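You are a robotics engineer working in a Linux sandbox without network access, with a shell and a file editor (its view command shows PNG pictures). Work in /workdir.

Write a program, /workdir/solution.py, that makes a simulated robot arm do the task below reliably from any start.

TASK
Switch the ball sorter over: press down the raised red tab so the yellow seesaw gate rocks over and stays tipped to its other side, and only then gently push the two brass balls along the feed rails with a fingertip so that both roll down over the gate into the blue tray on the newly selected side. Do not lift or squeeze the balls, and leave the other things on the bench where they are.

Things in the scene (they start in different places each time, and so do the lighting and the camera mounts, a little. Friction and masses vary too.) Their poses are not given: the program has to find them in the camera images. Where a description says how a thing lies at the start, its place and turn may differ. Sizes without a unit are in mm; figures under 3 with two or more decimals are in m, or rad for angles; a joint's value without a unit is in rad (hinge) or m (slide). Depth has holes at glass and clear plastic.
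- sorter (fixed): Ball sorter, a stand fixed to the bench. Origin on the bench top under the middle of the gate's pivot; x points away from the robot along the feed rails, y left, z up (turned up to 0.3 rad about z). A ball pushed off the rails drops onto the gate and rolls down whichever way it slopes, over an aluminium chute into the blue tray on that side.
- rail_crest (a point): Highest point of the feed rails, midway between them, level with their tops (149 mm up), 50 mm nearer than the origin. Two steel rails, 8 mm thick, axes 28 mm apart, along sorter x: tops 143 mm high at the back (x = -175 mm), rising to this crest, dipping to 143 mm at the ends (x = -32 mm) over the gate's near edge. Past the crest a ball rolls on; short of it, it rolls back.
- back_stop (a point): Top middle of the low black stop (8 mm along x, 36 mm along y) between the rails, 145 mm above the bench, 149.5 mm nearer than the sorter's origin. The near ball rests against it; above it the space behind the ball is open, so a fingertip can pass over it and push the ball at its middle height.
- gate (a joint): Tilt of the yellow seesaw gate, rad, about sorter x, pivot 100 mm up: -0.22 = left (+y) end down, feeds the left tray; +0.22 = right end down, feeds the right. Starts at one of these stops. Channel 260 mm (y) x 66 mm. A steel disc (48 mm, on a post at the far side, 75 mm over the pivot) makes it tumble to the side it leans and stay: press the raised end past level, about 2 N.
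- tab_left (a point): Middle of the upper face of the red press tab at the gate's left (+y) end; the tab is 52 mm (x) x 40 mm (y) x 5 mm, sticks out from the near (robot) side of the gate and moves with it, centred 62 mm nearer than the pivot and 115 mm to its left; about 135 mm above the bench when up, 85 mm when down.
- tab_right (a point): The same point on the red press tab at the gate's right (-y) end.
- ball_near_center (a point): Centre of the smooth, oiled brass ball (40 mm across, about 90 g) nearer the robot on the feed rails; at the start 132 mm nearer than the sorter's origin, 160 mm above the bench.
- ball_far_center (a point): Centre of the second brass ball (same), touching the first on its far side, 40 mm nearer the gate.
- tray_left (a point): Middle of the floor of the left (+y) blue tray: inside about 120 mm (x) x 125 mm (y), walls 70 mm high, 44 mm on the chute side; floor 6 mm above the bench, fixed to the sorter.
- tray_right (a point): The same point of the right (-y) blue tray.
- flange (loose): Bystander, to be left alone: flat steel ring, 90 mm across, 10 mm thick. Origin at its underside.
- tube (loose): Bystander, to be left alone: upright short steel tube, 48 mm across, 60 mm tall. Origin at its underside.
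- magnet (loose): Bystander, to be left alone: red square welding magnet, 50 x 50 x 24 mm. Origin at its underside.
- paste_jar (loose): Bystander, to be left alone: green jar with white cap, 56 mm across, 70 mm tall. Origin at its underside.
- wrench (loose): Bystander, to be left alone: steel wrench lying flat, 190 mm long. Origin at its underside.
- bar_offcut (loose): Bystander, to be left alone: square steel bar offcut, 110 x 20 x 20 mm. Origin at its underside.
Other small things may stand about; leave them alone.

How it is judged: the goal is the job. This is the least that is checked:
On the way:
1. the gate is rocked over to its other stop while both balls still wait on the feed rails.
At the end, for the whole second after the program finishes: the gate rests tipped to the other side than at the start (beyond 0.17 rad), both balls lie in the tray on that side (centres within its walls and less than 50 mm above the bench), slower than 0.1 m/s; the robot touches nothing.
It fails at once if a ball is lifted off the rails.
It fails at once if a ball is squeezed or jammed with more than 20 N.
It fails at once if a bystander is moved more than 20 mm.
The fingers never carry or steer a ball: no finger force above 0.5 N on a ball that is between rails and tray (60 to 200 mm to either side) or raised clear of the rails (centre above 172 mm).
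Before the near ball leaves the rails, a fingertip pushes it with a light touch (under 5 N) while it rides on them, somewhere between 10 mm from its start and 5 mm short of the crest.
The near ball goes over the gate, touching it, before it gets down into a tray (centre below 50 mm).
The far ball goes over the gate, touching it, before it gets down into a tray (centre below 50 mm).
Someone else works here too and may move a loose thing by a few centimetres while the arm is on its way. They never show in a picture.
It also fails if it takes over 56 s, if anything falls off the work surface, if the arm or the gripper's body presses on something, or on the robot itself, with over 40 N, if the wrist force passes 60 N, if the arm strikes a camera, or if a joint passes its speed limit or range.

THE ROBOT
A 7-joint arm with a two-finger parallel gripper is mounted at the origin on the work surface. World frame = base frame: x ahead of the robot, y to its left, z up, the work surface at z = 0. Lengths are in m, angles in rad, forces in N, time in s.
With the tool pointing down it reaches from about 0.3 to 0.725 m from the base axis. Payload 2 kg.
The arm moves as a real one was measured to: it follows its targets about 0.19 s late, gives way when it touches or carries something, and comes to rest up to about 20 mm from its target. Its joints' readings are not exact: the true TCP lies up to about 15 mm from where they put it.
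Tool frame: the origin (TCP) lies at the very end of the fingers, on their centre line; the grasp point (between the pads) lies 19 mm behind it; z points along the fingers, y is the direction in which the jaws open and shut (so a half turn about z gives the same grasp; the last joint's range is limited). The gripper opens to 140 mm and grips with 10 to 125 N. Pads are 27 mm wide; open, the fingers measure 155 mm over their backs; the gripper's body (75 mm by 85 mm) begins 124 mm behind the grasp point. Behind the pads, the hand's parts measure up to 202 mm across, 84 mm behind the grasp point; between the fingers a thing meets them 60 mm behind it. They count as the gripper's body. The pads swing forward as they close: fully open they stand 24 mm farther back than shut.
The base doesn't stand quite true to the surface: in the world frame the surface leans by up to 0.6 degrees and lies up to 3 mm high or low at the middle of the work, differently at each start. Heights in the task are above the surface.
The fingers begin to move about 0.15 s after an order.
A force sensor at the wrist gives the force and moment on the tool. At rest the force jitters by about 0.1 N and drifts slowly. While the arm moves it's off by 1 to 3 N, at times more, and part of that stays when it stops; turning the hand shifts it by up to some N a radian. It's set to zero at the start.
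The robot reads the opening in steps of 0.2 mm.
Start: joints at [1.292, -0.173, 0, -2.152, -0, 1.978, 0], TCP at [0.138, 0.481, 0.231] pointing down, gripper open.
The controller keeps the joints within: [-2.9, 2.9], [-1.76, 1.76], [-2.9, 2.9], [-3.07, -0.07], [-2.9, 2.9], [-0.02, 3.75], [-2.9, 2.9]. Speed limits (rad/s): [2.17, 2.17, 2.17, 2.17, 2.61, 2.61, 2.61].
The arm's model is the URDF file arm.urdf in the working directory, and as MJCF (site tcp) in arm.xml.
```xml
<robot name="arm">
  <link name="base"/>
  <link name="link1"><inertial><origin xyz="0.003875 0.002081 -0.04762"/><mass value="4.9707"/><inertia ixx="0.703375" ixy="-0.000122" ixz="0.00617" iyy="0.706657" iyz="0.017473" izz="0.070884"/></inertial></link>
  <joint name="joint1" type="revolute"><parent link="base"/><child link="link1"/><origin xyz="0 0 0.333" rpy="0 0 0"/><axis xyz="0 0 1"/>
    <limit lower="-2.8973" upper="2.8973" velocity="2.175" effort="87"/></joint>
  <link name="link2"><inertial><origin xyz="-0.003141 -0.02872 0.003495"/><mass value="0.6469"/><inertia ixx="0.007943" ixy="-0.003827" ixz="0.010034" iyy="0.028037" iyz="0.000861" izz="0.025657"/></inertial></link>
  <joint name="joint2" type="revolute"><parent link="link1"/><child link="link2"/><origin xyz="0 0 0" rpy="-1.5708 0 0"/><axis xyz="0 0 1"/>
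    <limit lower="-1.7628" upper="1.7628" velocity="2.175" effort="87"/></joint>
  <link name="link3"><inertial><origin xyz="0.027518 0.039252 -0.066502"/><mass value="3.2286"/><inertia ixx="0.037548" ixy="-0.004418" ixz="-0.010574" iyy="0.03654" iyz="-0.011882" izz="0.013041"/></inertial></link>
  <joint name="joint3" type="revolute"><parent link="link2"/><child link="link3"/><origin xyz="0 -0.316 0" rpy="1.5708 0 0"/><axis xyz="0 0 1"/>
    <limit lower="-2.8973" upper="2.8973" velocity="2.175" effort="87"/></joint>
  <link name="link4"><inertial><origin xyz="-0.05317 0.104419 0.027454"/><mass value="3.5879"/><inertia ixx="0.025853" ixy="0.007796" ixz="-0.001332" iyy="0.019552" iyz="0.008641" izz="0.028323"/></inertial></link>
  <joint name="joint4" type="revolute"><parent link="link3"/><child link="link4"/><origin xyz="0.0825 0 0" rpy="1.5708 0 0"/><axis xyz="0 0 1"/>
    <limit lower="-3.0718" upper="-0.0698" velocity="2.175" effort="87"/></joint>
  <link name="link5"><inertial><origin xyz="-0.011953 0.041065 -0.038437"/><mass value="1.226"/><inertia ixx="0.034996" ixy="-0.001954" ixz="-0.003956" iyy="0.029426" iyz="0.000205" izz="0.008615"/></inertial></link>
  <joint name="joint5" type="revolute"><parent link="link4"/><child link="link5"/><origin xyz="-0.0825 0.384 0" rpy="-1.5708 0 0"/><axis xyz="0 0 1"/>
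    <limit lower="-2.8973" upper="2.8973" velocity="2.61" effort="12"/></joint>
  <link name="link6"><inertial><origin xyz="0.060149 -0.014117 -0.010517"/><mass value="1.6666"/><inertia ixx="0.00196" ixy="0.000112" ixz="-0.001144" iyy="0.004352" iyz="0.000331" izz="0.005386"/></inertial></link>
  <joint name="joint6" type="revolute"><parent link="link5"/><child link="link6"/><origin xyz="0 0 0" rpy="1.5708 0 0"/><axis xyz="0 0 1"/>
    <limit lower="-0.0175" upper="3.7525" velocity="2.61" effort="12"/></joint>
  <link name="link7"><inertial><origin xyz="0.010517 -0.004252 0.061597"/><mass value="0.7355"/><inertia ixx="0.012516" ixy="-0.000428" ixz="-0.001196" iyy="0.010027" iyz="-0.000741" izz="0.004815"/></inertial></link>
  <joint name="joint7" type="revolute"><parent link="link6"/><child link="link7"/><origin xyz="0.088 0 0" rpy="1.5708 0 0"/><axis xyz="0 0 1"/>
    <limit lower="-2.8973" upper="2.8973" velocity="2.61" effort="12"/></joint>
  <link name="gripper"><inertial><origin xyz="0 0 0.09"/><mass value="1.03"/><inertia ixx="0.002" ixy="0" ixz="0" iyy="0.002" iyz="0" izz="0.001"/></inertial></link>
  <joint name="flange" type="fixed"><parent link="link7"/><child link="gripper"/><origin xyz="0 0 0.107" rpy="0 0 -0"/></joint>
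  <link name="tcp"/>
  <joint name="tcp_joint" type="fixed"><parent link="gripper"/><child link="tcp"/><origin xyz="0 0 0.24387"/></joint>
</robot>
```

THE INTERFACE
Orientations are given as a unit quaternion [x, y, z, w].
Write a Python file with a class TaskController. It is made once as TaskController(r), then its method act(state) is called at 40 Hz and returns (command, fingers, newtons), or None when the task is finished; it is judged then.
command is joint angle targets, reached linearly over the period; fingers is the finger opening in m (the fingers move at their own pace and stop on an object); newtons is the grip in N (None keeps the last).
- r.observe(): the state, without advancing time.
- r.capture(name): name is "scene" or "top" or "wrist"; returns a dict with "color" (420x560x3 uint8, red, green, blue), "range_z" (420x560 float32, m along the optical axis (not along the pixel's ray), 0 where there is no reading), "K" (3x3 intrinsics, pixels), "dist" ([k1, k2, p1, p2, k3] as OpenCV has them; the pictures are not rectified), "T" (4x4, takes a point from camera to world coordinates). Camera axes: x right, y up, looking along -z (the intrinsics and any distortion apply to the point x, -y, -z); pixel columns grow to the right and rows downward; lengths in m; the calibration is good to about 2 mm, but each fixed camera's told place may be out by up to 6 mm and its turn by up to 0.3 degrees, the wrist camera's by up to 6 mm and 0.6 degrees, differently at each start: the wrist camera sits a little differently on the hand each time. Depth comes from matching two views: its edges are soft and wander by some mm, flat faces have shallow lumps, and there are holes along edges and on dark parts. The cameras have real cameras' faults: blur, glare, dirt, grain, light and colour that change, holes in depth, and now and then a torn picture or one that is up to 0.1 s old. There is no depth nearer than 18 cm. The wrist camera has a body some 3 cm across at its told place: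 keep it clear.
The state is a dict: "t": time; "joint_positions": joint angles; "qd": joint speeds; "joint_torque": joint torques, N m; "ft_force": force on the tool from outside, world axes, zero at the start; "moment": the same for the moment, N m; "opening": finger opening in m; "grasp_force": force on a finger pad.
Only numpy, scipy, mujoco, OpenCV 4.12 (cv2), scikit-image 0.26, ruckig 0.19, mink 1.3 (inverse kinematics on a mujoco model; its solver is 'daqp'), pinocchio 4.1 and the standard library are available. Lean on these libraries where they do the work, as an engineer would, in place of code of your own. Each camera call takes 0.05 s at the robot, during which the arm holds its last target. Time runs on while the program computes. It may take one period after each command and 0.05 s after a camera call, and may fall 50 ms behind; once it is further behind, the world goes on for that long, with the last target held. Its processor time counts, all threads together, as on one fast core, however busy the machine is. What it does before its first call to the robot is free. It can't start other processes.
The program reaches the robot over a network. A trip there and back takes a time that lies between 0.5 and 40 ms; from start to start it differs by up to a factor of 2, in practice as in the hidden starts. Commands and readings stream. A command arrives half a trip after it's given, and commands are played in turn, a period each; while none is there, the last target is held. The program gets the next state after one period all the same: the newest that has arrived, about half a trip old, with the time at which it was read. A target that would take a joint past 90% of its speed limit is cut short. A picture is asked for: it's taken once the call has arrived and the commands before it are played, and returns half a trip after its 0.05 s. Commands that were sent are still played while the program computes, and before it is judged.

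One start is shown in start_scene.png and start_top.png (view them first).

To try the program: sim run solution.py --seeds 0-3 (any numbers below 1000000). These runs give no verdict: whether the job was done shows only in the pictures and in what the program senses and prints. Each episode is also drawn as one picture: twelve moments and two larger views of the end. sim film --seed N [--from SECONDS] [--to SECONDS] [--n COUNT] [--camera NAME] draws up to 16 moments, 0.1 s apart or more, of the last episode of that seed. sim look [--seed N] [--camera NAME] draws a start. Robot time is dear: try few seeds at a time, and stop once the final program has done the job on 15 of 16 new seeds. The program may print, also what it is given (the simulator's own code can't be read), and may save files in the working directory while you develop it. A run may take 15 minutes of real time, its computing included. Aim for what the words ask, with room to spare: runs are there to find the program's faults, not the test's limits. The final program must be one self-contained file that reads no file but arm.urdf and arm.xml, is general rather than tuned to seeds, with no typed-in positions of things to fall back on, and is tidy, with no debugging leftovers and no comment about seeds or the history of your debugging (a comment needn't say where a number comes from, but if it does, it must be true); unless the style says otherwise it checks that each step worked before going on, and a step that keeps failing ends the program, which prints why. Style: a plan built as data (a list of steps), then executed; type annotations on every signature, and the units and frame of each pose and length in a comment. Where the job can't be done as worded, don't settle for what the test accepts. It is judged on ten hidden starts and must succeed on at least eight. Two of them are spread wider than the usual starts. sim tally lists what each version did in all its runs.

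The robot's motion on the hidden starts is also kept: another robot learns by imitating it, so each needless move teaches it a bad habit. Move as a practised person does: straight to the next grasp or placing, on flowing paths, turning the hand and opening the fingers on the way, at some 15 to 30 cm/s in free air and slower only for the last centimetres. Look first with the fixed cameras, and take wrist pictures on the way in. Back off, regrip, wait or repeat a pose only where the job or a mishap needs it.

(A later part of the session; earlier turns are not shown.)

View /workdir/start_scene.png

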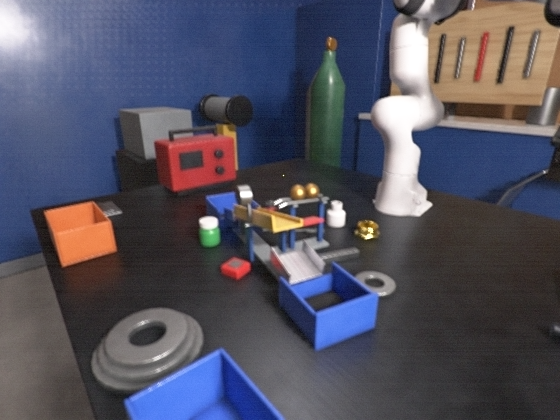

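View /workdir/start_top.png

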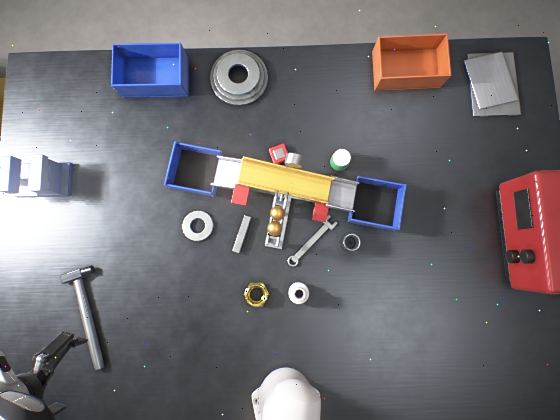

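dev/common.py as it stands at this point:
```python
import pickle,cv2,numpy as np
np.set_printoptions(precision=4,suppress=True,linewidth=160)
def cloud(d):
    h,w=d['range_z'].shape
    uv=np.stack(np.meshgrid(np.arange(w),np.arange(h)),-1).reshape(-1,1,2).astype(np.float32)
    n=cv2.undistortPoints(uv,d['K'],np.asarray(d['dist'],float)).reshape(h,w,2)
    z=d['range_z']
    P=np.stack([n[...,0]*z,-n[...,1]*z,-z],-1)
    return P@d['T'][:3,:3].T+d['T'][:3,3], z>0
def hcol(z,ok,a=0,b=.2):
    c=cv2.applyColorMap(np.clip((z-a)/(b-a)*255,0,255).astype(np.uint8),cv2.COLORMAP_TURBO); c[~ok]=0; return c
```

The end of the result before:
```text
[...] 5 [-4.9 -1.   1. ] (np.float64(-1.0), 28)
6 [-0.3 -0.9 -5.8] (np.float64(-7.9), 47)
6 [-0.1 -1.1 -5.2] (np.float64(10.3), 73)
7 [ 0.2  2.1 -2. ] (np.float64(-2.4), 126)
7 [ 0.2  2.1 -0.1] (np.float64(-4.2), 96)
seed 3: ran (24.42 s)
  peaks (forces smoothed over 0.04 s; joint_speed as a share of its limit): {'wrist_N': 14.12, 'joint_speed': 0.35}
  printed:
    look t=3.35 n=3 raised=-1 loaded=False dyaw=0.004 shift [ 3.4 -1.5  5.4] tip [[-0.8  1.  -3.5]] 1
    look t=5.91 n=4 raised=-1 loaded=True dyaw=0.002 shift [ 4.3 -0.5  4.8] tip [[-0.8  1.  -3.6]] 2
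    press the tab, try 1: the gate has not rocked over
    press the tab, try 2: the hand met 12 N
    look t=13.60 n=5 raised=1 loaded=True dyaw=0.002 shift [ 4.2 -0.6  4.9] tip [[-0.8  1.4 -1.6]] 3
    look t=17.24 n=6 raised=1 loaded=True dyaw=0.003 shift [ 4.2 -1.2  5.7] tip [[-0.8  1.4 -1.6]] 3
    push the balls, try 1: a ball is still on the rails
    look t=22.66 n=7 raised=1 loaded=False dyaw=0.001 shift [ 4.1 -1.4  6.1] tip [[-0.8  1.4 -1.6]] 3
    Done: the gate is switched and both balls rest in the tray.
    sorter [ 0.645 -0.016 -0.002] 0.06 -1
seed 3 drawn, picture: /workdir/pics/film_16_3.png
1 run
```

```bash
cd /workdir; cat solution.py; awk 'length>100{print FNR": "length}' solution.py
```

```text
"""Switch the ball sorter over, then push both balls off its feed rails.

The top camera finds the sorter by its shape. On the way in, the wrist camera sees the sorter and
the closed fingertips in one picture, which takes out the errors of the joint readings and of the
camera's mount. The closed fingers press the raised tab, and the back of one pushes the balls.

Units: m, rad, s and N throughout. Frames:
  world   the robot's base, as the joint readings have it;
  sorter  on the bench under the gate's pivot, x along the rails towards the gate, y left, z up;
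  tool    at the fingers' end, z along the fingers, y the way the jaws open.
A pose is a 4x4 matrix that takes points from the thing's frame to the frame named with it.
"""
from __future__ import annotations

from collections import deque
from collections.abc import Callable, Generator
from dataclasses import dataclass
from typing import Any

import cv2
import mink
import mujoco
import numpy as np
from scipy.interpolate import CubicHermiteSpline
from scipy.ndimage import map_coordinates
from scipy.optimize import least_squares
from scipy.spatial.distance import cdist
from scipy.spatial.transform import Rotation

Array = np.ndarray
Vector = tuple[float, float, float]
Picture = dict[str, Array]
State = dict[str, Any]
Motion = Generator[Array, None, str | None]  # yields joint targets; returns what went wrong

# The sorter: m, sorter frame.
PIVOT_Z = 0.100
GATE_STOP = 0.22                    # rad about x; positive with the left end up
TAB_X, TAB_Y = -0.062, 0.113        # middle of the left tab; the right one mirrors it
TAB_UP_Z, TAB_DOWN_Z = 0.135, 0.085
RAIL_X = (-0.175, -0.050, -0.032)   # back, crest, end
RAIL_TOP_Z = (0.143, 0.149, 0.143)
RAIL_Y, RAIL_RADIUS = 0.014, 0.004
BALL_RADIUS = 0.020
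BALLS = np.array([[-0.132, 0.0, 0.1605], [-0.092, 0.0, 0.1625]])  # centres: near, far
TRAY_Y = 0.268                      # middle of the left tray; the right one mirrors it
TRAY_HALF = (0.060, 0.0625)         # inside, along x and y

# The closed fingertips: m, tool frame.
TIP_HALF_X, TIP_HALF_Y = 0.0135, 0.0075
TIP_UNSEEN = 0.003                  # how much farther they reach than a depth picture shows

PERIOD = 0.025                      # s
GRIP = 20.0                         # N, keeps the empty fingers together
FORCE_LIMIT = 10.0                  # N; the job needs about 2
TRIES = 3                           # per step of the plan
PICTURE_TRIES = 5


class Failure(Exception):
    """The job cannot go on; the message says why."""


# ---------------------------------------------------------------------------------- geometry

def make_pose(rotation: Rotation, origin: Array | Vector) -> Array:
    """The pose with this turn and this origin (m)."""
    pose = np.eye(4)
    pose[:3, :3], pose[:3, 3] = rotation.as_matrix(), origin
    return pose


def flat_pose(x: float, y: float, yaw: float) -> Array:
    """The pose of a thing standing at x, y (m) on the plane z = 0, turned by yaw (rad)."""
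    return make_pose(Rotation.from_euler("z", yaw), (x, y, 0.0))


def out_of(pose: Array, points: Array) -> Array:
    """Points (m) given in the pose's own frame, in its parent frame."""
    return points @ pose[:3, :3].T + pose[:3, 3]


def into(pose: Array, points: Array) -> Array:
    """Points (m) given in the parent frame, in the pose's own frame."""
    return (points - pose[:3, 3]) @ pose[:3, :3]


def yaw_of(pose: Array) -> float:
    """Heading (rad) of the pose's x axis in its parent frame."""
    return float(np.arctan2(pose[1, 0], pose[0, 0]))


def thinned(points: Array, count: int) -> Array:
    """At most count of the points, evenly picked."""
    return points[np.linspace(0, len(points) - 1, min(count, len(points))).astype(int)]


def box_distance(*beyond: Array) -> Array:
    """Signed distance (m) to a box, from how far a point lies beyond it along each axis."""
    stack = np.stack(np.broadcast_arrays(*beyond))
    return np.linalg.norm(np.maximum(stack, 0), axis=0) + np.minimum(stack.max(axis=0), 0)


def sorter_distance(x: Array, y: Array, z: Array, tilt: float) -> Array:
    """Signed distance (m) from points (m, sorter frame) to the sorter's upper parts."""
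    along = np.cos(tilt) * y + np.sin(tilt) * (z - PIVOT_Z)    # m, gate frame
    above = -np.sin(tilt) * y + np.cos(tilt) * (z - PIVOT_Z)
    past_end = abs(along) - 0.130
    off_rail = np.hypot(abs(y) - RAIL_Y, z + RAIL_RADIUS - np.interp(x, RAIL_X, RAIL_TOP_Z))
    parts = [
        box_distance(abs(x - 0.003) - 0.036, past_end, abs(above + 0.002) - 0.010),   # floor
        box_distance(abs(x + 0.031) - 0.002, past_end, abs(above - 0.009) - 0.009),   # near wall
        box_distance(abs(x - 0.037) - 0.002, past_end, abs(above - 0.019) - 0.019),   # far wall
        box_distance(abs(x - TAB_X) - 0.026, abs(abs(along) - 0.115) - 0.020,
                     abs(above - 0.005) - 0.005),                                     # tabs
        box_distance(abs(x - 0.0525) - 0.0135, np.hypot(along, above - 0.075) - 0.024),  # disc
        box_distance(np.maximum(RAIL_X[0] - x, x - RAIL_X[-1]), off_rail - RAIL_RADIUS),
        box_distance(abs(x) - 0.036, abs(abs(y) - 0.168) - 0.038,
                     abs(z - 0.055 + 0.22 * (abs(y) - 0.135)) - 0.010),               # chutes
        *(np.sqrt((x - bx) ** 2 + y ** 2 + (z - bz) ** 2) - BALL_RADIUS for bx, _, bz in BALLS),
    ]
    return np.minimum.reduce(parts)


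# -------------------------------------------------------------------------------- perception

@dataclass(frozen=True)
class Sighting:
    """The sorter as one picture shows it."""
    pose: Array     # world frame, as that camera has it
    raised: int     # the end of the gate that is up: +1 left, -1 right
    loaded: bool    # whether there is a ball on the rails


class Shape:
    """The sorter with one end of its gate up, as a distance field and as height maps."""

    VOXEL = 0.002                                # m
    LOW = np.array([-0.22, -0.22, 0.04])         # m, sorter frame: the field's corners
    HIGH = np.array([0.11, 0.22, 0.22])
    CELL = 0.005                                 # m, height map
    HALF_CELLS = 48
    YAWS = np.arange(-0.6, 0.61, 0.06)           # rad, world frame

    def __init__(self, raised: int) -> None:
        x, y, z = (np.arange(low, high, self.VOXEL, dtype=np.float32)
                   for low, high in zip(self.LOW, self.HIGH))
        grid = np.meshgrid(x, y, z, indexing="ij")
        self.field = sorter_distance(*grid, raised * GATE_STOP).astype(np.float32)
        heights = np.where(self.field < 0, z, 0).max(axis=2)
        cells = np.arange(-self.HALF_CELLS, self.HALF_CELLS + 1) * self.CELL
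        flat = np.stack(np.meshgrid(cells, cells, [0.0], indexing="ij"), axis=-1)[:, :, 0]
        self.templates = []
        for yaw in self.YAWS:
            index = (into(flat_pose(0, 0, yaw), flat) - self.LOW)[..., :2] / self.VOXEL
            self.templates.append(map_coordinates(heights, np.moveaxis(index, -1, 0), order=0))

    def distance(self, points: Array, order: int = 1) -> Array:
        """Signed distance (m) from points (m, sorter frame), interpolated to this order."""
        index = np.moveaxis((points - self.LOW) / self.VOXEL, -1, 0)
        return map_coordinates(self.field, index, order=order, mode="nearest")

    def search(self, height_map: Array) -> tuple[float, float, float, float]:
        """Misfit, x, y (m from the map's first cell) and yaw (rad) of the best place in the map."""
        places = []
        for yaw, template in zip(self.YAWS, self.templates):
            misfits = cv2.matchTemplate(height_map, template, cv2.TM_SQDIFF)
            misfit, _, (column, row), _ = cv2.minMaxLoc(misfits)
            places.append((misfit, (row + self.HALF_CELLS) * self.CELL,
                           (column + self.HALF_CELLS) * self.CELL, yaw))
        return min(places)

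    def slide(self, points: Array) -> tuple[float, Vector]:
        """Misfit and shift (m) of the best place for points (m) up to 4 cm off the sorter frame."""
        steps = np.arange(-0.042, 0.043, 0.006)
        shifts = np.stack(np.meshgrid(steps, steps, [0.0]), axis=-1).reshape(-1, 1, 3)
        misfits = np.minimum(abs(self.distance(points - shifts, order=0)), 0.008).mean(axis=1)
        return misfits.min(), tuple(shifts[misfits.argmin(), 0])

    def fit(self, points: Array, shift: Vector, noise: float) -> tuple[float, Array]:
        """Share of the points (m; noise in m) on the shape, and its pose in their frame."""
        def pose(change: Array) -> Array:
            return make_pose(Rotation.from_rotvec((0.0, 0.0, change[3])), change[:3] + shift)

        def misfits(change: Array) -> Array:
            return self.distance(into(pose(change), points)) / noise

        result = least_squares(misfits, np.zeros(4), loss="cauchy", ftol=1e-3, max_nfev=12,
                               x_scale=(0.003, 0.003, 0.003, 0.03))
        return float(np.mean(abs(result.fun) < 2)), pose(result.x)


def camera_points(picture: Picture, window: tuple[slice, slice]) -> Array:
    """Points (m, camera frame) of the pixels in the window that have a depth."""
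    depth = picture["range_z"]
    rows, columns = np.meshgrid(np.arange(depth.shape[0])[window[0]],
                                np.arange(depth.shape[1])[window[1]], indexing="ij")
    valid = depth[window] > 0
    if not valid.any():
        return np.empty((0, 3))
    pixels = np.column_stack([columns[valid], rows[valid]]).astype(np.float32)[:, None]
    rays = cv2.undistortPoints(pixels, picture["K"], np.asarray(picture["dist"], float))[:, 0]
    directions = np.column_stack([rays[:, 0], -rays[:, 1], -np.ones(len(rays))])
    return directions * depth[window][valid, None]


def pixels_of(picture: Picture, points: Array) -> Array:
    """Column and row of points (m, camera frame)."""
    pixels, _ = cv2.projectPoints(points.reshape(-1, 3) * (1, -1, -1), np.zeros(3), np.zeros(3),
                                  picture["K"], np.asarray(picture["dist"], float))
    return pixels.reshape(*points.shape[:-1], 2)


def window_about(picture: Picture, point: Array, half: int) -> tuple[slice, slice]:
    """The pixels up to half a window's width from a point (m, camera frame)."""
    column, row = pixels_of(picture, point).astype(int)
    return np.s_[max(row - half, 0):max(row + half, 0), max(column - half, 0):max(column + half, 0)]


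def bench_pose(points: Array) -> Array | None:
    """The world frame laid onto the bench top that the points (m, world frame) show."""
    points = thinned(points[abs(points[:, 2]) < 0.05], 2000)
    if len(points) < 300:
        return None
    design = np.column_stack([points[:, :2], np.ones(len(points))])
    plane = np.array([0.0, 0.0, np.median(points[:, 2])])
    for scale in (0.016, 0.008, 0.004, 0.003, 0.002, 0.002, 0.002):
        weights = 1 / (1 + ((points[:, 2] - design @ plane) / scale) ** 2)
        plane = np.linalg.lstsq(design * weights[:, None], points[:, 2] * weights, rcond=None)[0]
    return make_pose(Rotation.from_rotvec((plane[1], -plane[0], 0.0)), (0.0, 0.0, plane[2]))


def find_fingertip(picture: Picture, mount: Array) -> Array | None:
    """Where (m, tool frame) a wrist picture puts the end of the closed fingers.

    mount is the camera's told pose in the tool frame. The camera sees the fingers' narrow side.
    """
    window = window_about(picture, into(mount, np.array([-TIP_HALF_X, 0.0, -0.015])), 45)
    points = out_of(mount, camera_points(picture, window))
    near = points[(abs(points[:, 0] + TIP_HALF_X) < 0.015) & (abs(points[:, 1]) < 0.02)
                  & (points[:, 2] > -0.032) & (points[:, 2] < 0.025)]
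    side = near[near[:, 2] < -0.012]
    if len(side) < 60:
        return None
    side_x = np.percentile(side[:, 0], 50, method="nearest")
    edges = np.percentile(side[abs(side[:, 0] - side_x) < 0.0015, 1], (2, 98))
    if abs(edges[1] - edges[0] - 2 * TIP_HALF_Y) > 0.004:
        return None
    # Depth is soft at the fingers' end, so cut the rays with the plane of their side instead.
    rays = near - mount[:3, 3]
    on_side = mount[:3, 3] + rays * ((side_x - mount[0, 3]) / rays[:, :1])
    strips = np.floor((on_side[:, 1] - edges.mean()) / 0.001)
    ends = [on_side[strips == i, 2].max() for i in range(-6, 6) if np.any(strips == i)]
    if len(ends) < 6:
        return None
    tip = np.array([side_x + TIP_HALF_X, edges.mean(), np.median(ends) + TIP_UNSEEN])
    return tip if np.linalg.norm(tip) < 0.014 else None


def find_balls(picture: Picture, tray: Array) -> list[Array]:
    """Places (m, tray frame) of up to two balls in the tray that has this pose (world frame)."""
    red, _, blue = np.moveaxis(cv2.medianBlur(picture["color"], 3).astype(np.int16), -1, 0)
    brass = (red > 60) & (red - blue > 0.12 * red + 10)
    brass_only = {**picture, "range_z": np.where(brass, picture["range_z"], 0)}
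    window = window_about(picture, into(picture["T"], tray[:3, 3]), 80)
    points = into(tray, out_of(picture["T"], camera_points(brass_only, window)))
    points = points[np.all(abs(points[:, :2]) < TRAY_HALF, axis=1) & (abs(points[:, 2] - 0.035) < 0.025)]
    points = thinned(points, 400)
    balls: list[Array] = []
    while len(balls) < 2 and len(points):
        together = cdist(points, points) < BALL_RADIUS
        members = together[together.sum(axis=1).argmax()]
        if members.sum() < 20:
            break
        balls.append(points[members].mean(axis=0))
        points = points[np.linalg.norm(points - balls[-1], axis=1) > 1.5 * BALL_RADIUS]
    return balls


class Eyes:
    """Finds the sorter in depth pictures."""

    MAP_CORNER = np.array([0.05, -0.70])    # m, world frame: the part of the bench searched
    MAP_CELLS = (200, 280)

    def __init__(self) -> None:
        self.shapes = {raised: Shape(raised) for raised in (1, -1)}

    def search(self, points: Array) -> Sighting | None:
        """The sorter, anywhere among the top camera's points (m, world frame)."""
        bench = bench_pose(points)
        if bench is None:
            return None
        level = into(bench, points)
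        cells = np.round((level[:, :2] - self.MAP_CORNER) / Shape.CELL).astype(int)
        keep = np.all((cells >= 0) & (cells < self.MAP_CELLS), axis=1) & (level[:, 2] < 0.22)
        height_map = np.zeros(self.MAP_CELLS, np.float32)
        np.maximum.at(height_map, tuple(cells[keep].T), level[keep, 2].astype(np.float32))
        _, x, y, yaw = min(shape.search(height_map) for shape in self.shapes.values())
        return self.refine(points, flat_pose(*(self.MAP_CORNER + (x, y)), yaw), noise=0.004)

    def refine(self, points: Array, guess: Array, noise: float) -> Sighting | None:
        """The sorter among points (m, world frame; noise in m), near the pose guess."""
        bench = bench_pose(points[np.linalg.norm(points[:, :2] - guess[:2, 3], axis=1) < 0.45])
        if bench is None:
            return None
        guess = bench @ flat_pose(*into(bench, guess[:3, 3])[:2], yaw_of(guess))
        local = into(guess, points)
        local = local[np.all((local > (-0.21, -0.17, 0.076)) & (local < (0.1, 0.17, 0.205)), axis=1)]
        if len(local) < 300:
            return None
        _, shift, raised = min((*shape.slide(thinned(local, 200)), raised)
                               for raised, shape in self.shapes.items())
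        match, pose = self.shapes[raised].fit(thinned(local, 800), shift, noise)
        if match < 0.7 or abs(yaw_of(pose)) > 0.12:
            return None
        x, y, z = into(pose, local).T
        on_balls = (x < RAIL_X[1]) & (abs(y) < BALL_RADIUS) & (abs(z - 0.176) < 0.011)
        return Sighting(guess @ pose, raised, bool(on_balls.sum() > 30))


# ------------------------------------------------------------------------------------ motion

class Arm:
    """Leads the fingertip, pointing down, and takes out the arm's sag and friction error."""

    DELAY, LAG = 0.175, 0.08    # s: the arm follows like a delay and a first-order lag
    GAIN_P, GAIN_I = 0.4, 2.0   # 1 and 1/s, on the fingertip's error
    MAX_TRIM = 0.025            # m
    DRAG = np.array([0.007, 0.007, 0, 0.010, 0, 0.013, 0.014])  # rad of lead against friction
    DRAG_TURN = 0.005           # rad that a joint turns while its lead builds up
    TRIMMED = [0, 1, 3, 4, 5, 6]    # the third joint stays put, which keeps the elbow up

    def __init__(self) -> None:
        model = mujoco.MjModel.from_xml_path("arm.xml")
        self.planned, self.measured = mink.Configuration(model), mink.Configuration(model)
        self.tool_task = mink.FrameTask("tcp", "site", position_cost=1.0, orientation_cost=1.0)
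        self.elbow_task = mink.PostureTask(model, cost=[0, 0, 1, 0, 0, 0, 0])
        self.limits = [mink.ConfigurationLimit(model, min_distance_from_limits=0.05)]

    def start(self, state: State) -> None:
        """Take over the arm where it stands."""
        self.planned.update(state["joint_positions"])
        self.elbow_task.set_target(state["joint_positions"])
        tool = self.tool_pose(state)
        self.target = tool[:3, 3]                # m, world frame
        self.velocity = np.zeros(3)              # m/s, world frame
        self.yaw = yaw_of(tool)                  # rad, world frame
        self.expected = self.target.copy()       # m, world frame: where a true arm would be now
        self.trim = np.zeros(3)                  # m, world frame: added to the target
        self.lead = np.zeros(7)                  # rad: added to the joint targets
        self.time = state["t"]
        self.sent = deque([(self.time, self.target)], maxlen=20)

    def tool_pose(self, state: State) -> Array:
        """The tool's pose in the world frame."""
        self.measured.update(state["joint_positions"])
        return self.measured.get_transform_frame_to_world("tcp", "site").as_matrix()

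    def command(self, state: State, target: Array, velocity: Array, yaw: float) -> Array:
        """Joint targets for a fingertip target (m, m/s) and a hand yaw (rad), world frame."""
        elapsed, self.time = state["t"] - self.time, state["t"]
        due = [sent for time, sent in self.sent if time <= self.time - self.DELAY + PERIOD / 2]
        if due:
            self.expected += (due[-1] - self.expected) * (1 - np.exp(-elapsed / self.LAG))
        error = self.expected - self.tool_pose(state)[:3, 3]
        self.trim = np.clip(self.trim + self.GAIN_I * min(elapsed, PERIOD) * error,
                            -self.MAX_TRIM, self.MAX_TRIM)
        self.target, self.velocity, self.yaw = target, velocity, yaw
        self.sent.append((self.time, target))

        pose = make_pose(Rotation.from_euler("xz", (np.pi, yaw)), target)    # world frame
        self.tool_task.set_target(mink.SE3.from_matrix(pose))
        before = self.planned.q
        for _ in range(2):
            speeds = mink.solve_ik(self.planned, [self.tool_task, self.elbow_task], PERIOD,
                                   "daqp", damping=1e-5, limits=self.limits)
            self.planned.integrate_inplace(speeds, PERIOD)
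        turn = self.planned.q - before
        self.lead += ((self.DRAG * np.sign(turn) - self.lead)
                      * np.minimum(abs(turn) / self.DRAG_TURN, 0.5))

        nudge = pose[:3, :3].T @ (self.trim + self.GAIN_P * error)           # m, tool frame
        jacobian = self.planned.get_frame_jacobian("tcp", "site")[:, self.TRIMMED]
        joints = self.planned.q + self.lead
        joints[self.TRIMMED] += np.linalg.lstsq(jacobian, [*nudge, 0, 0, 0], rcond=0.02)[0]
        return joints


# -------------------------------------------------------------------------------------- plan

@dataclass(frozen=True)
class Move:
    """A smooth stretch of the fingertip's path, on from wherever and however it is moving."""
    goal: Vector                    # m, sorter frame
    speed: float                    # m/s, mean
    velocity: Vector = (0, 0, 0)    # m/s, sorter frame, on passing the goal
    arrive: bool = False            # let the arm catch up before going on


@dataclass(frozen=True)
class Step:
    """Moves, the check that they worked, and the way back to their start if they did not."""
    name: str
    moves: list[Move]
    check: Callable[[], str | None]     # says what is wrong, if anything
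    way_back: list[Move]


class TaskController:
    """Looks, builds the plan and carries it out."""

    SAFE_Z = 0.21           # m, sorter frame: above the balls and the gate's disc

    state: State            # the newest
    joints: Array           # rad: the newest targets
    first_sight: Sighting   # from the top camera
    frame: Array            # the sorter's pose in the world frame, set right by each wrist picture
    mount: Array            # the wrist camera's told pose in the tool frame

    def __init__(self, r: Any) -> None:
        self.robot = r
        self.eyes = Eyes()
        self.arm = Arm()
        self.fingertips: list[Array] = []    # m, tool frame, as the wrist pictures put it
        self.program = self.run()

    def act(self, state: State) -> tuple[Array, float, float] | None:
        self.state = state
        try:
            self.joints = next(self.program)
        except StopIteration:
            return None
        except Failure as failure:
            print(f"Stopped: {failure}.")
            return None
        return self.joints, 0.0, GRIP

    def make_plan(self) -> list[Step]:
        """The job. Places are in m and velocities in m/s, in the sorter frame."""
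        side = self.first_sight.raised
        tab_x, tab_y = TAB_X - 0.002, side * TAB_Y
        heading = np.array([tab_x, tab_y]) - into(self.frame, self.arm.target)[:2]
        hx, hy = heading / np.linalg.norm(heading)
        near_tab = (tab_x - 0.05 * hx, tab_y - 0.05 * hy, 0.222)
        over_tab = (tab_x, tab_y, self.SAFE_Z)
        behind_x = BALLS[0, 0] - BALL_RADIUS - TIP_HALF_Y - 0.014
        over_stop = (behind_x - 0.004, 0.0, 0.198)
        past_crest_x = RAIL_X[1] - BALL_RADIUS - TIP_HALF_Y + 0.012
        return [
            Step("reach the raised tab",
                 [Move(near_tab, 0.22, (0.13 * hx, 0.13 * hy, -0.03))],
                 self.check_ready, [Move(over_tab, 0.1, arrive=True)]),
            Step("press the tab",
                 [Move((tab_x, tab_y, TAB_UP_Z + 0.017), 0.115, (0, 0, -0.06)),
                  Move((tab_x, tab_y, TAB_DOWN_Z + 0.008), 0.055, arrive=True),
                  Move((tab_x - 0.04, 0.85 * tab_y, 0.170), 0.14, (-0.13, -0.08 * side, 0.12)),
                  Move(over_stop, 0.15, (0, -0.03 * side, -0.04))],
                 self.check_switched, [Move(over_tab, 0.15, (0, 0, -0.05))]),
            Step("push the balls",
                 [Move((behind_x, 0.0, BALLS[0, 2] - 0.001), 0.055, (0.035, 0, 0)),
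                  Move((past_crest_x, 0.0, RAIL_TOP_Z[1] + 0.013), 0.045, (0.045, 0, 0)),
                  Move((past_crest_x + 0.012, 0.0, self.SAFE_Z), 0.08, arrive=True)],
                 self.check_rails_empty, [Move(over_stop, 0.12, arrive=True)]),
        ]

    def run(self) -> Motion:
        self.survey()
        for step in self.make_plan():
            yield from self.carry_out(step)
        yield from self.watch_tray()

    def carry_out(self, step: Step) -> Motion:
        for attempt in range(1, TRIES + 1):
            problem = (yield from self.follow(step.moves)) or step.check()
            if problem is None:
                return None
            print(f"{step.name}, try {attempt}: {problem}")
            yield from self.rise()
            if attempt < TRIES:
                blocked = yield from self.follow(step.way_back)
                if blocked:
                    yield from self.rise()
                    raise Failure(f"cannot go back to {step.name}: {blocked}")
        raise Failure(f"could not {step.name}: {problem}")

    def follow(self, moves: list[Move]) -> Motion:
        """Make the moves, and break off at a force that the job does not call for."""
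        calm = self.state["ft_force"]       # N, world frame
        forces = deque([0.0] * 3, maxlen=3)
        for move in moves:
            for joints in self.travel(move):
                yield joints
                forces.append(np.linalg.norm(self.state["ft_force"] - calm))
                if np.median(forces) > FORCE_LIMIT:
                    self.arm.start(self.state)
                    return f"the hand met {np.median(forces):.0f} N"
        return None

    def rise(self) -> Motion:
        """Go straight up, clear of the sorter."""
        x, y, z = into(self.frame, self.arm.target)
        yield from self.travel(Move((x, y, max(z, self.SAFE_Z)), 0.12, arrive=True))

    def travel(self, move: Move) -> Motion:
        """One move. The hand turns on the way until the jaws open along the rails."""
        arm = self.arm
        goal = out_of(self.frame, np.array(move.goal))      # m, world frame
        yaw = yaw_of(self.frame) + np.pi / 2                # rad, world frame
        periods = max(12, round(np.linalg.norm(goal - arm.target) / move.speed / PERIOD))
        path = CubicHermiteSpline(
            [0.0, periods * PERIOD], [[*arm.target, arm.yaw], [*goal, yaw]],
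            [[*arm.velocity, 0.0], [*(self.frame[:3, :3] @ move.velocity), 0.0]])
        for time in np.arange(1, periods + 1) * PERIOD:
            yield arm.command(self.state, path(time)[:3], path(time, 1)[:3], path(time)[3])
        for _ in range(20 if move.arrive else 0):
            if np.linalg.norm(arm.tool_pose(self.state)[:3, 3] - goal) < 0.005:
                break
            yield arm.command(self.state, goal, np.zeros(3), yaw)

    def survey(self) -> None:
        """Find the sorter with the top camera, and read where the wrist camera sits on the hand."""
        for _ in range(PICTURE_TRIES):
            picture = self.robot.capture("top")
            sight = self.eyes.search(out_of(picture["T"], camera_points(picture, np.s_[:, :])))
            if sight is not None:
                break
        else:
            raise Failure("the top camera does not show the sorter")
        self.first_sight = sight
        self.frame = sight.pose.copy()
        camera = self.robot.capture("wrist")["T"]    # world frame
        self.state = self.robot.observe()
        self.mount = np.linalg.inv(self.arm.tool_pose(self.state)) @ camera
        self.arm.start(self.state)

    def look(self, find_tip: bool) -> Sighting:
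        """Take a wrist picture, and place the sorter by where it lies from the fingertip."""
        for _ in range(PICTURE_TRIES):
            picture = self.robot.capture("wrist")
            if find_tip and (seen := find_fingertip(picture, self.mount)) is not None:
                self.fingertips.append(seen)
            tool = picture["T"] @ np.linalg.inv(self.mount)      # world frame
            points = out_of(self.mount, camera_points(picture, np.s_[::4, ::4]))
            on_hand = (points[:, 2] < 0.01) & (np.hypot(points[:, 0], points[:, 1]) < 0.03)
            sight = self.eyes.refine(out_of(tool, points[~on_hand]), self.frame, noise=0.0015)
            if sight is not None:
                tip = np.median(self.fingertips or [np.zeros(3)], axis=0)    # m, tool frame
                tip_place = into(sight.pose, out_of(tool, tip))              # m, sorter frame
                self.frame[:3, 3] = tool[:3, 3] - self.frame[:3, :3] @ tip_place
                return sight
        raise Failure("the wrist camera does not show the sorter")

    def check_ready(self) -> str | None:
        if self.look(find_tip=True).raised != self.first_sight.raised:
            return "the tab is not raised"
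        return None

    def check_switched(self) -> str | None:
        if self.look(find_tip=True).raised == self.first_sight.raised:
            return "the gate has not rocked over"
        return None

    def check_rails_empty(self) -> str | None:
        sight = self.look(find_tip=False)
        if sight.raised == self.first_sight.raised:
            raise Failure("the gate has rocked back")
        return "a ball is still on the rails" if sight.loaded else None

    def watch_tray(self) -> Motion:
        """Keep still until a fixed camera shows both balls at rest in the tray."""
        tray = self.first_sight.pose @ flat_pose(0, self.first_sight.raised * TRAY_Y, 0)  # world
        earlier: dict[str, list[Array]] = {}     # m, tray frame
        for _ in range(8):
            for camera in ("top", "scene"):
                balls, before = find_balls(self.robot.capture(camera), tray), earlier.get(camera, [])
                if len(balls) == len(before) == 2 and cdist(balls, before).min(axis=1).max() < 0.01:
                    print("Done: the gate is switched and both balls rest in the tray.")
                    return None
                earlier[camera] = balls
            for _ in range(8):
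                yield self.joints
        raise Failure("the rails are empty, but the cameras do not show both balls at rest in the tray")
267: 105
309: 101
576: 101
583: 104
```

```bash
cd /workdir; cat > dev/t3.py <<'E'
import sys; sys.path.insert(0,'.')
from common import *
import solution as S
for sd in sys.argv[1:]:
    log,pics,F,side,M=pickle.load(open(f'dev/r{sd}.pkl','rb')); print(sd,side,M[:3,3]*1e3,log[0][0]['t'])
    for n,d,t in pics[5:9]: print('  ',n,[(b*1e3).round() for b in S.find_balls(d,F@S.flat_pose(0,side*.268,0))], len(S.find_balls(d,F@S.flat_pose(0,-side*.268,0))))
E
python dev/t3.py 0 1 2 5 6 7
```

```text
0 1 [ -78.2004    3.969  -223.7684] 0.0
   top [array([  4., -35.,  38.]), array([-33., -27.,  31.])] 0
   top [array([  9., -41.,  40.]), array([-31., -27.,  31.])] 0
   top [array([ 11., -39.,  39.]), array([-31., -25.,  27.])] 0
   top [array([  9., -41.,  38.]), array([-31., -25.,  29.])] 0
1 -1 [ -78.2009    3.9697 -223.7701] 0.0
   top [array([14., 40., 40.]), array([-38.,  39.,  42.])] 0
   top [array([15., 37., 42.]), array([-39.,  38.,  40.])] 0
   top [array([16., 38., 41.]), array([-39.,  38.,  41.])] 0
   top [array([16., 39., 43.]), array([-38.,  38.,  38.])] 0
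2 1 [ -78.1987    3.9744 -223.7689] 0.0
   top [array([-12., -38.,  39.]), array([-13.,  12.,  49.])] 0
   scene [array([-13., -24.,  35.]), array([-14.,  11.,  40.])] 0
   top [array([-5., 17., 38.]), array([-19., -34.,  38.])] 0
   scene [array([-15., -24.,  31.])] 0
5 -1 [ -78.1995    3.9753 -223.7716] 0.0
   top [array([-21.,  26.,  39.]), array([ 6.,  2., 38.])] 0
   scene [] 0
   top [array([-1., 15., 37.]), array([-29.,  40.,  43.])] 0
   scene [] 0
6 1 [ -78.1999    3.9693 -223.7706] 0.0
   top [array([ 8.,  1., 40.])] 0
   scene [array([-27., -29.,  41.]), array([22., -0., 46.])] 0
   top [array([ 23., -41.,  39.])] 0
   scene [array([-27., -29.,  41.]), array([ 22., -35.,  42.])] 0
7 -1 [ -78.2015    3.9688 -223.7722] 0.0
   top [array([17., 10., 39.]), array([-21.,  36.,  41.])] 0
   scene [] 0
   top [array([-21.,  37.,  43.]), array([24., 33., 38.])] 0
   scene [] 0
```

```bash
cd /workdir; python - <<'E'
s=open('solution.py').read()
def rep(a,b):
    global s
    assert s.count(a)==1,a
    s=s.replace(a,b)
rep('''    points = points[np.all(abs(points[:, :2]) < TRAY_HALF, axis=1) & (abs(points[:, 2] - 0.035) < 0.025)]
    points = thinned(points, 400)
''','''    inside = np.all(abs(points - (0, 0, 0.035)) < (*TRAY_HALF, 0.025), axis=1)    # m, tray frame
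    points = thinned(points[inside], 400)
    fewest = max(20, 0.12 * len(points))
''')
rep("members.sum() < 20","members.sum() < fewest")
rep('''        local = into(guess, points)
        local = local[np.all((local > (-0.21, -0.17, 0.076)) & (local < (0.1, 0.17, 0.205)), axis=1)]
''','''        local = into(guess, points)     # m, guessed sorter frame
        local = local[np.all((local > self.UPPER_LOW) & (local < self.UPPER_HIGH), axis=1)]
''')
rep('''    MAP_CELLS = (200, 280)
''','''    MAP_CELLS = (200, 280)
    UPPER_LOW = (-0.21, -0.17, 0.076)       # m, sorter frame: a box about the gate and the rails
    UPPER_HIGH = (0.10, 0.17, 0.205)
''')
rep("x, y, z = into(pose, local).T\n","x, y, z = into(pose, local).T   # m, sorter frame\n")
rep("level = into(bench, points)\n","level = into(bench, points)     # m, world frame laid onto the bench\n")
rep("points = out_of(mount, camera_points(picture, window))\n","points = out_of(mount, camera_points(picture, window))    # m, tool frame\n")
rep('''            points = out_of(self.mount, camera_points(picture, np.s_[::4, ::4]))
''','''            points = out_of(self.mount, camera_points(picture, np.s_[::4, ::4]))  # m, tool frame
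''')
rep('''                tip = np.median(self.fingertips or''','''                # Until a picture has shown the fingertip, the camera's told mount is trusted.
                tip = np.median(self.fingertips or''')
rep('''        tray = self.first_sight.pose @ flat_pose(0, self.first_sight.raised * TRAY_Y, 0)  # world
''','''        sight = self.first_sight
        tray = sight.pose @ flat_pose(0, sight.raised * TRAY_Y, 0)      # world frame
''')
rep('''                balls, before = find_balls(self.robot.capture(camera), tray), earlier.get(camera, [])
''','''                balls = find_balls(self.robot.capture(camera), tray)
                before = earlier.get(camera, [])
''')
rep("the rails are empty, but the cameras do not show both balls at rest in the tray","the rails are empty, but no camera shows both balls at rest in the tray")
rep("    # the third joint stays put, which keeps the elbow up","    # all but the third joint, which stays put")
rep('''    def carry_out(self, step: Step) -> Motion:
''','''    def carry_out(self, step: Step) -> Motion:
        """Do the step until its check passes, or give up."""
''')
rep('''    def run(self) -> Motion:
''','''    def run(self) -> Motion:
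        """The whole job, as a stream of joint targets."""
''')
rep("        x, y, z = into(self.frame, self.arm.target)\n","        x, y, z = into(self.frame, self.arm.target)         # m, sorter frame\n")
open('solution.py','w').write(s)
E
awk 'length>100{print FNR": "length}' solution.py; python dev/t3.py 6 2 | head -12; sim run solution.py --seeds 101-104
```

```text
6 1 [ -78.1999    3.9693 -223.7706] 0.0
   top [array([ 8.,  1., 40.])] 0
   scene [array([-27., -29.,  41.]), array([22., -0., 46.])] 0
   top [array([ 23., -41.,  39.])] 0
   scene [array([-27., -29.,  41.]), array([ 22., -35.,  42.])] 0
2 1 [ -78.1987    3.9744 -223.7689] 0.0
   top [array([-12., -38.,  39.]), array([-13.,  12.,  49.])] 0
   scene [array([-13., -24.,  35.]), array([-14.,  11.,  40.])] 0
   top [array([-5., 17., 38.]), array([-19., -34.,  38.])] 0
   scene [array([-15., -24.,  31.])] 0
seed 101: ran (12.61 s)
  peaks (forces smoothed over 0.04 s; joint_speed as a share of its limit): {'wrist_N': 1.82, 'joint_speed': 0.37}
  printed:
    Done: the gate is switched and both balls rest in the tray.
seed 102: ran (11.6 s, 0.06 s of it while the program computed)
  peaks (forces smoothed over 0.04 s; joint_speed as a share of its limit): {'wrist_N': 1.88, 'joint_speed': 0.28}
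  printed:
    Done: the gate is switched and both balls rest in the tray.
seed 103: ran (13.48 s)
  peaks (forces smoothed over 0.04 s; joint_speed as a share of its limit): {'wrist_N': 1.82, 'joint_speed': 0.39}
  printed:
    Stopped: the rails are empty, but no camera shows both balls at rest in the tray.
seed 104: ran (12.7 s)
  peaks (forces smoothed over 0.04 s; joint_speed as a share of its limit): {'wrist_N': 1.79, 'joint_speed': 0.39}
  printed:
    Done: the gate is switched and both balls rest in the tray.
seed 101 drawn, picture: /workdir/pics/film_20_101.png
seed 102 drawn, picture: /workdir/pics/film_20_102.png
seed 103 drawn, picture: /workdir/pics/film_20_103.png
seed 104 drawn, picture: /workdir/pics/film_20_104.png
4 run
```

View /workdir/pics/film_20_103.png

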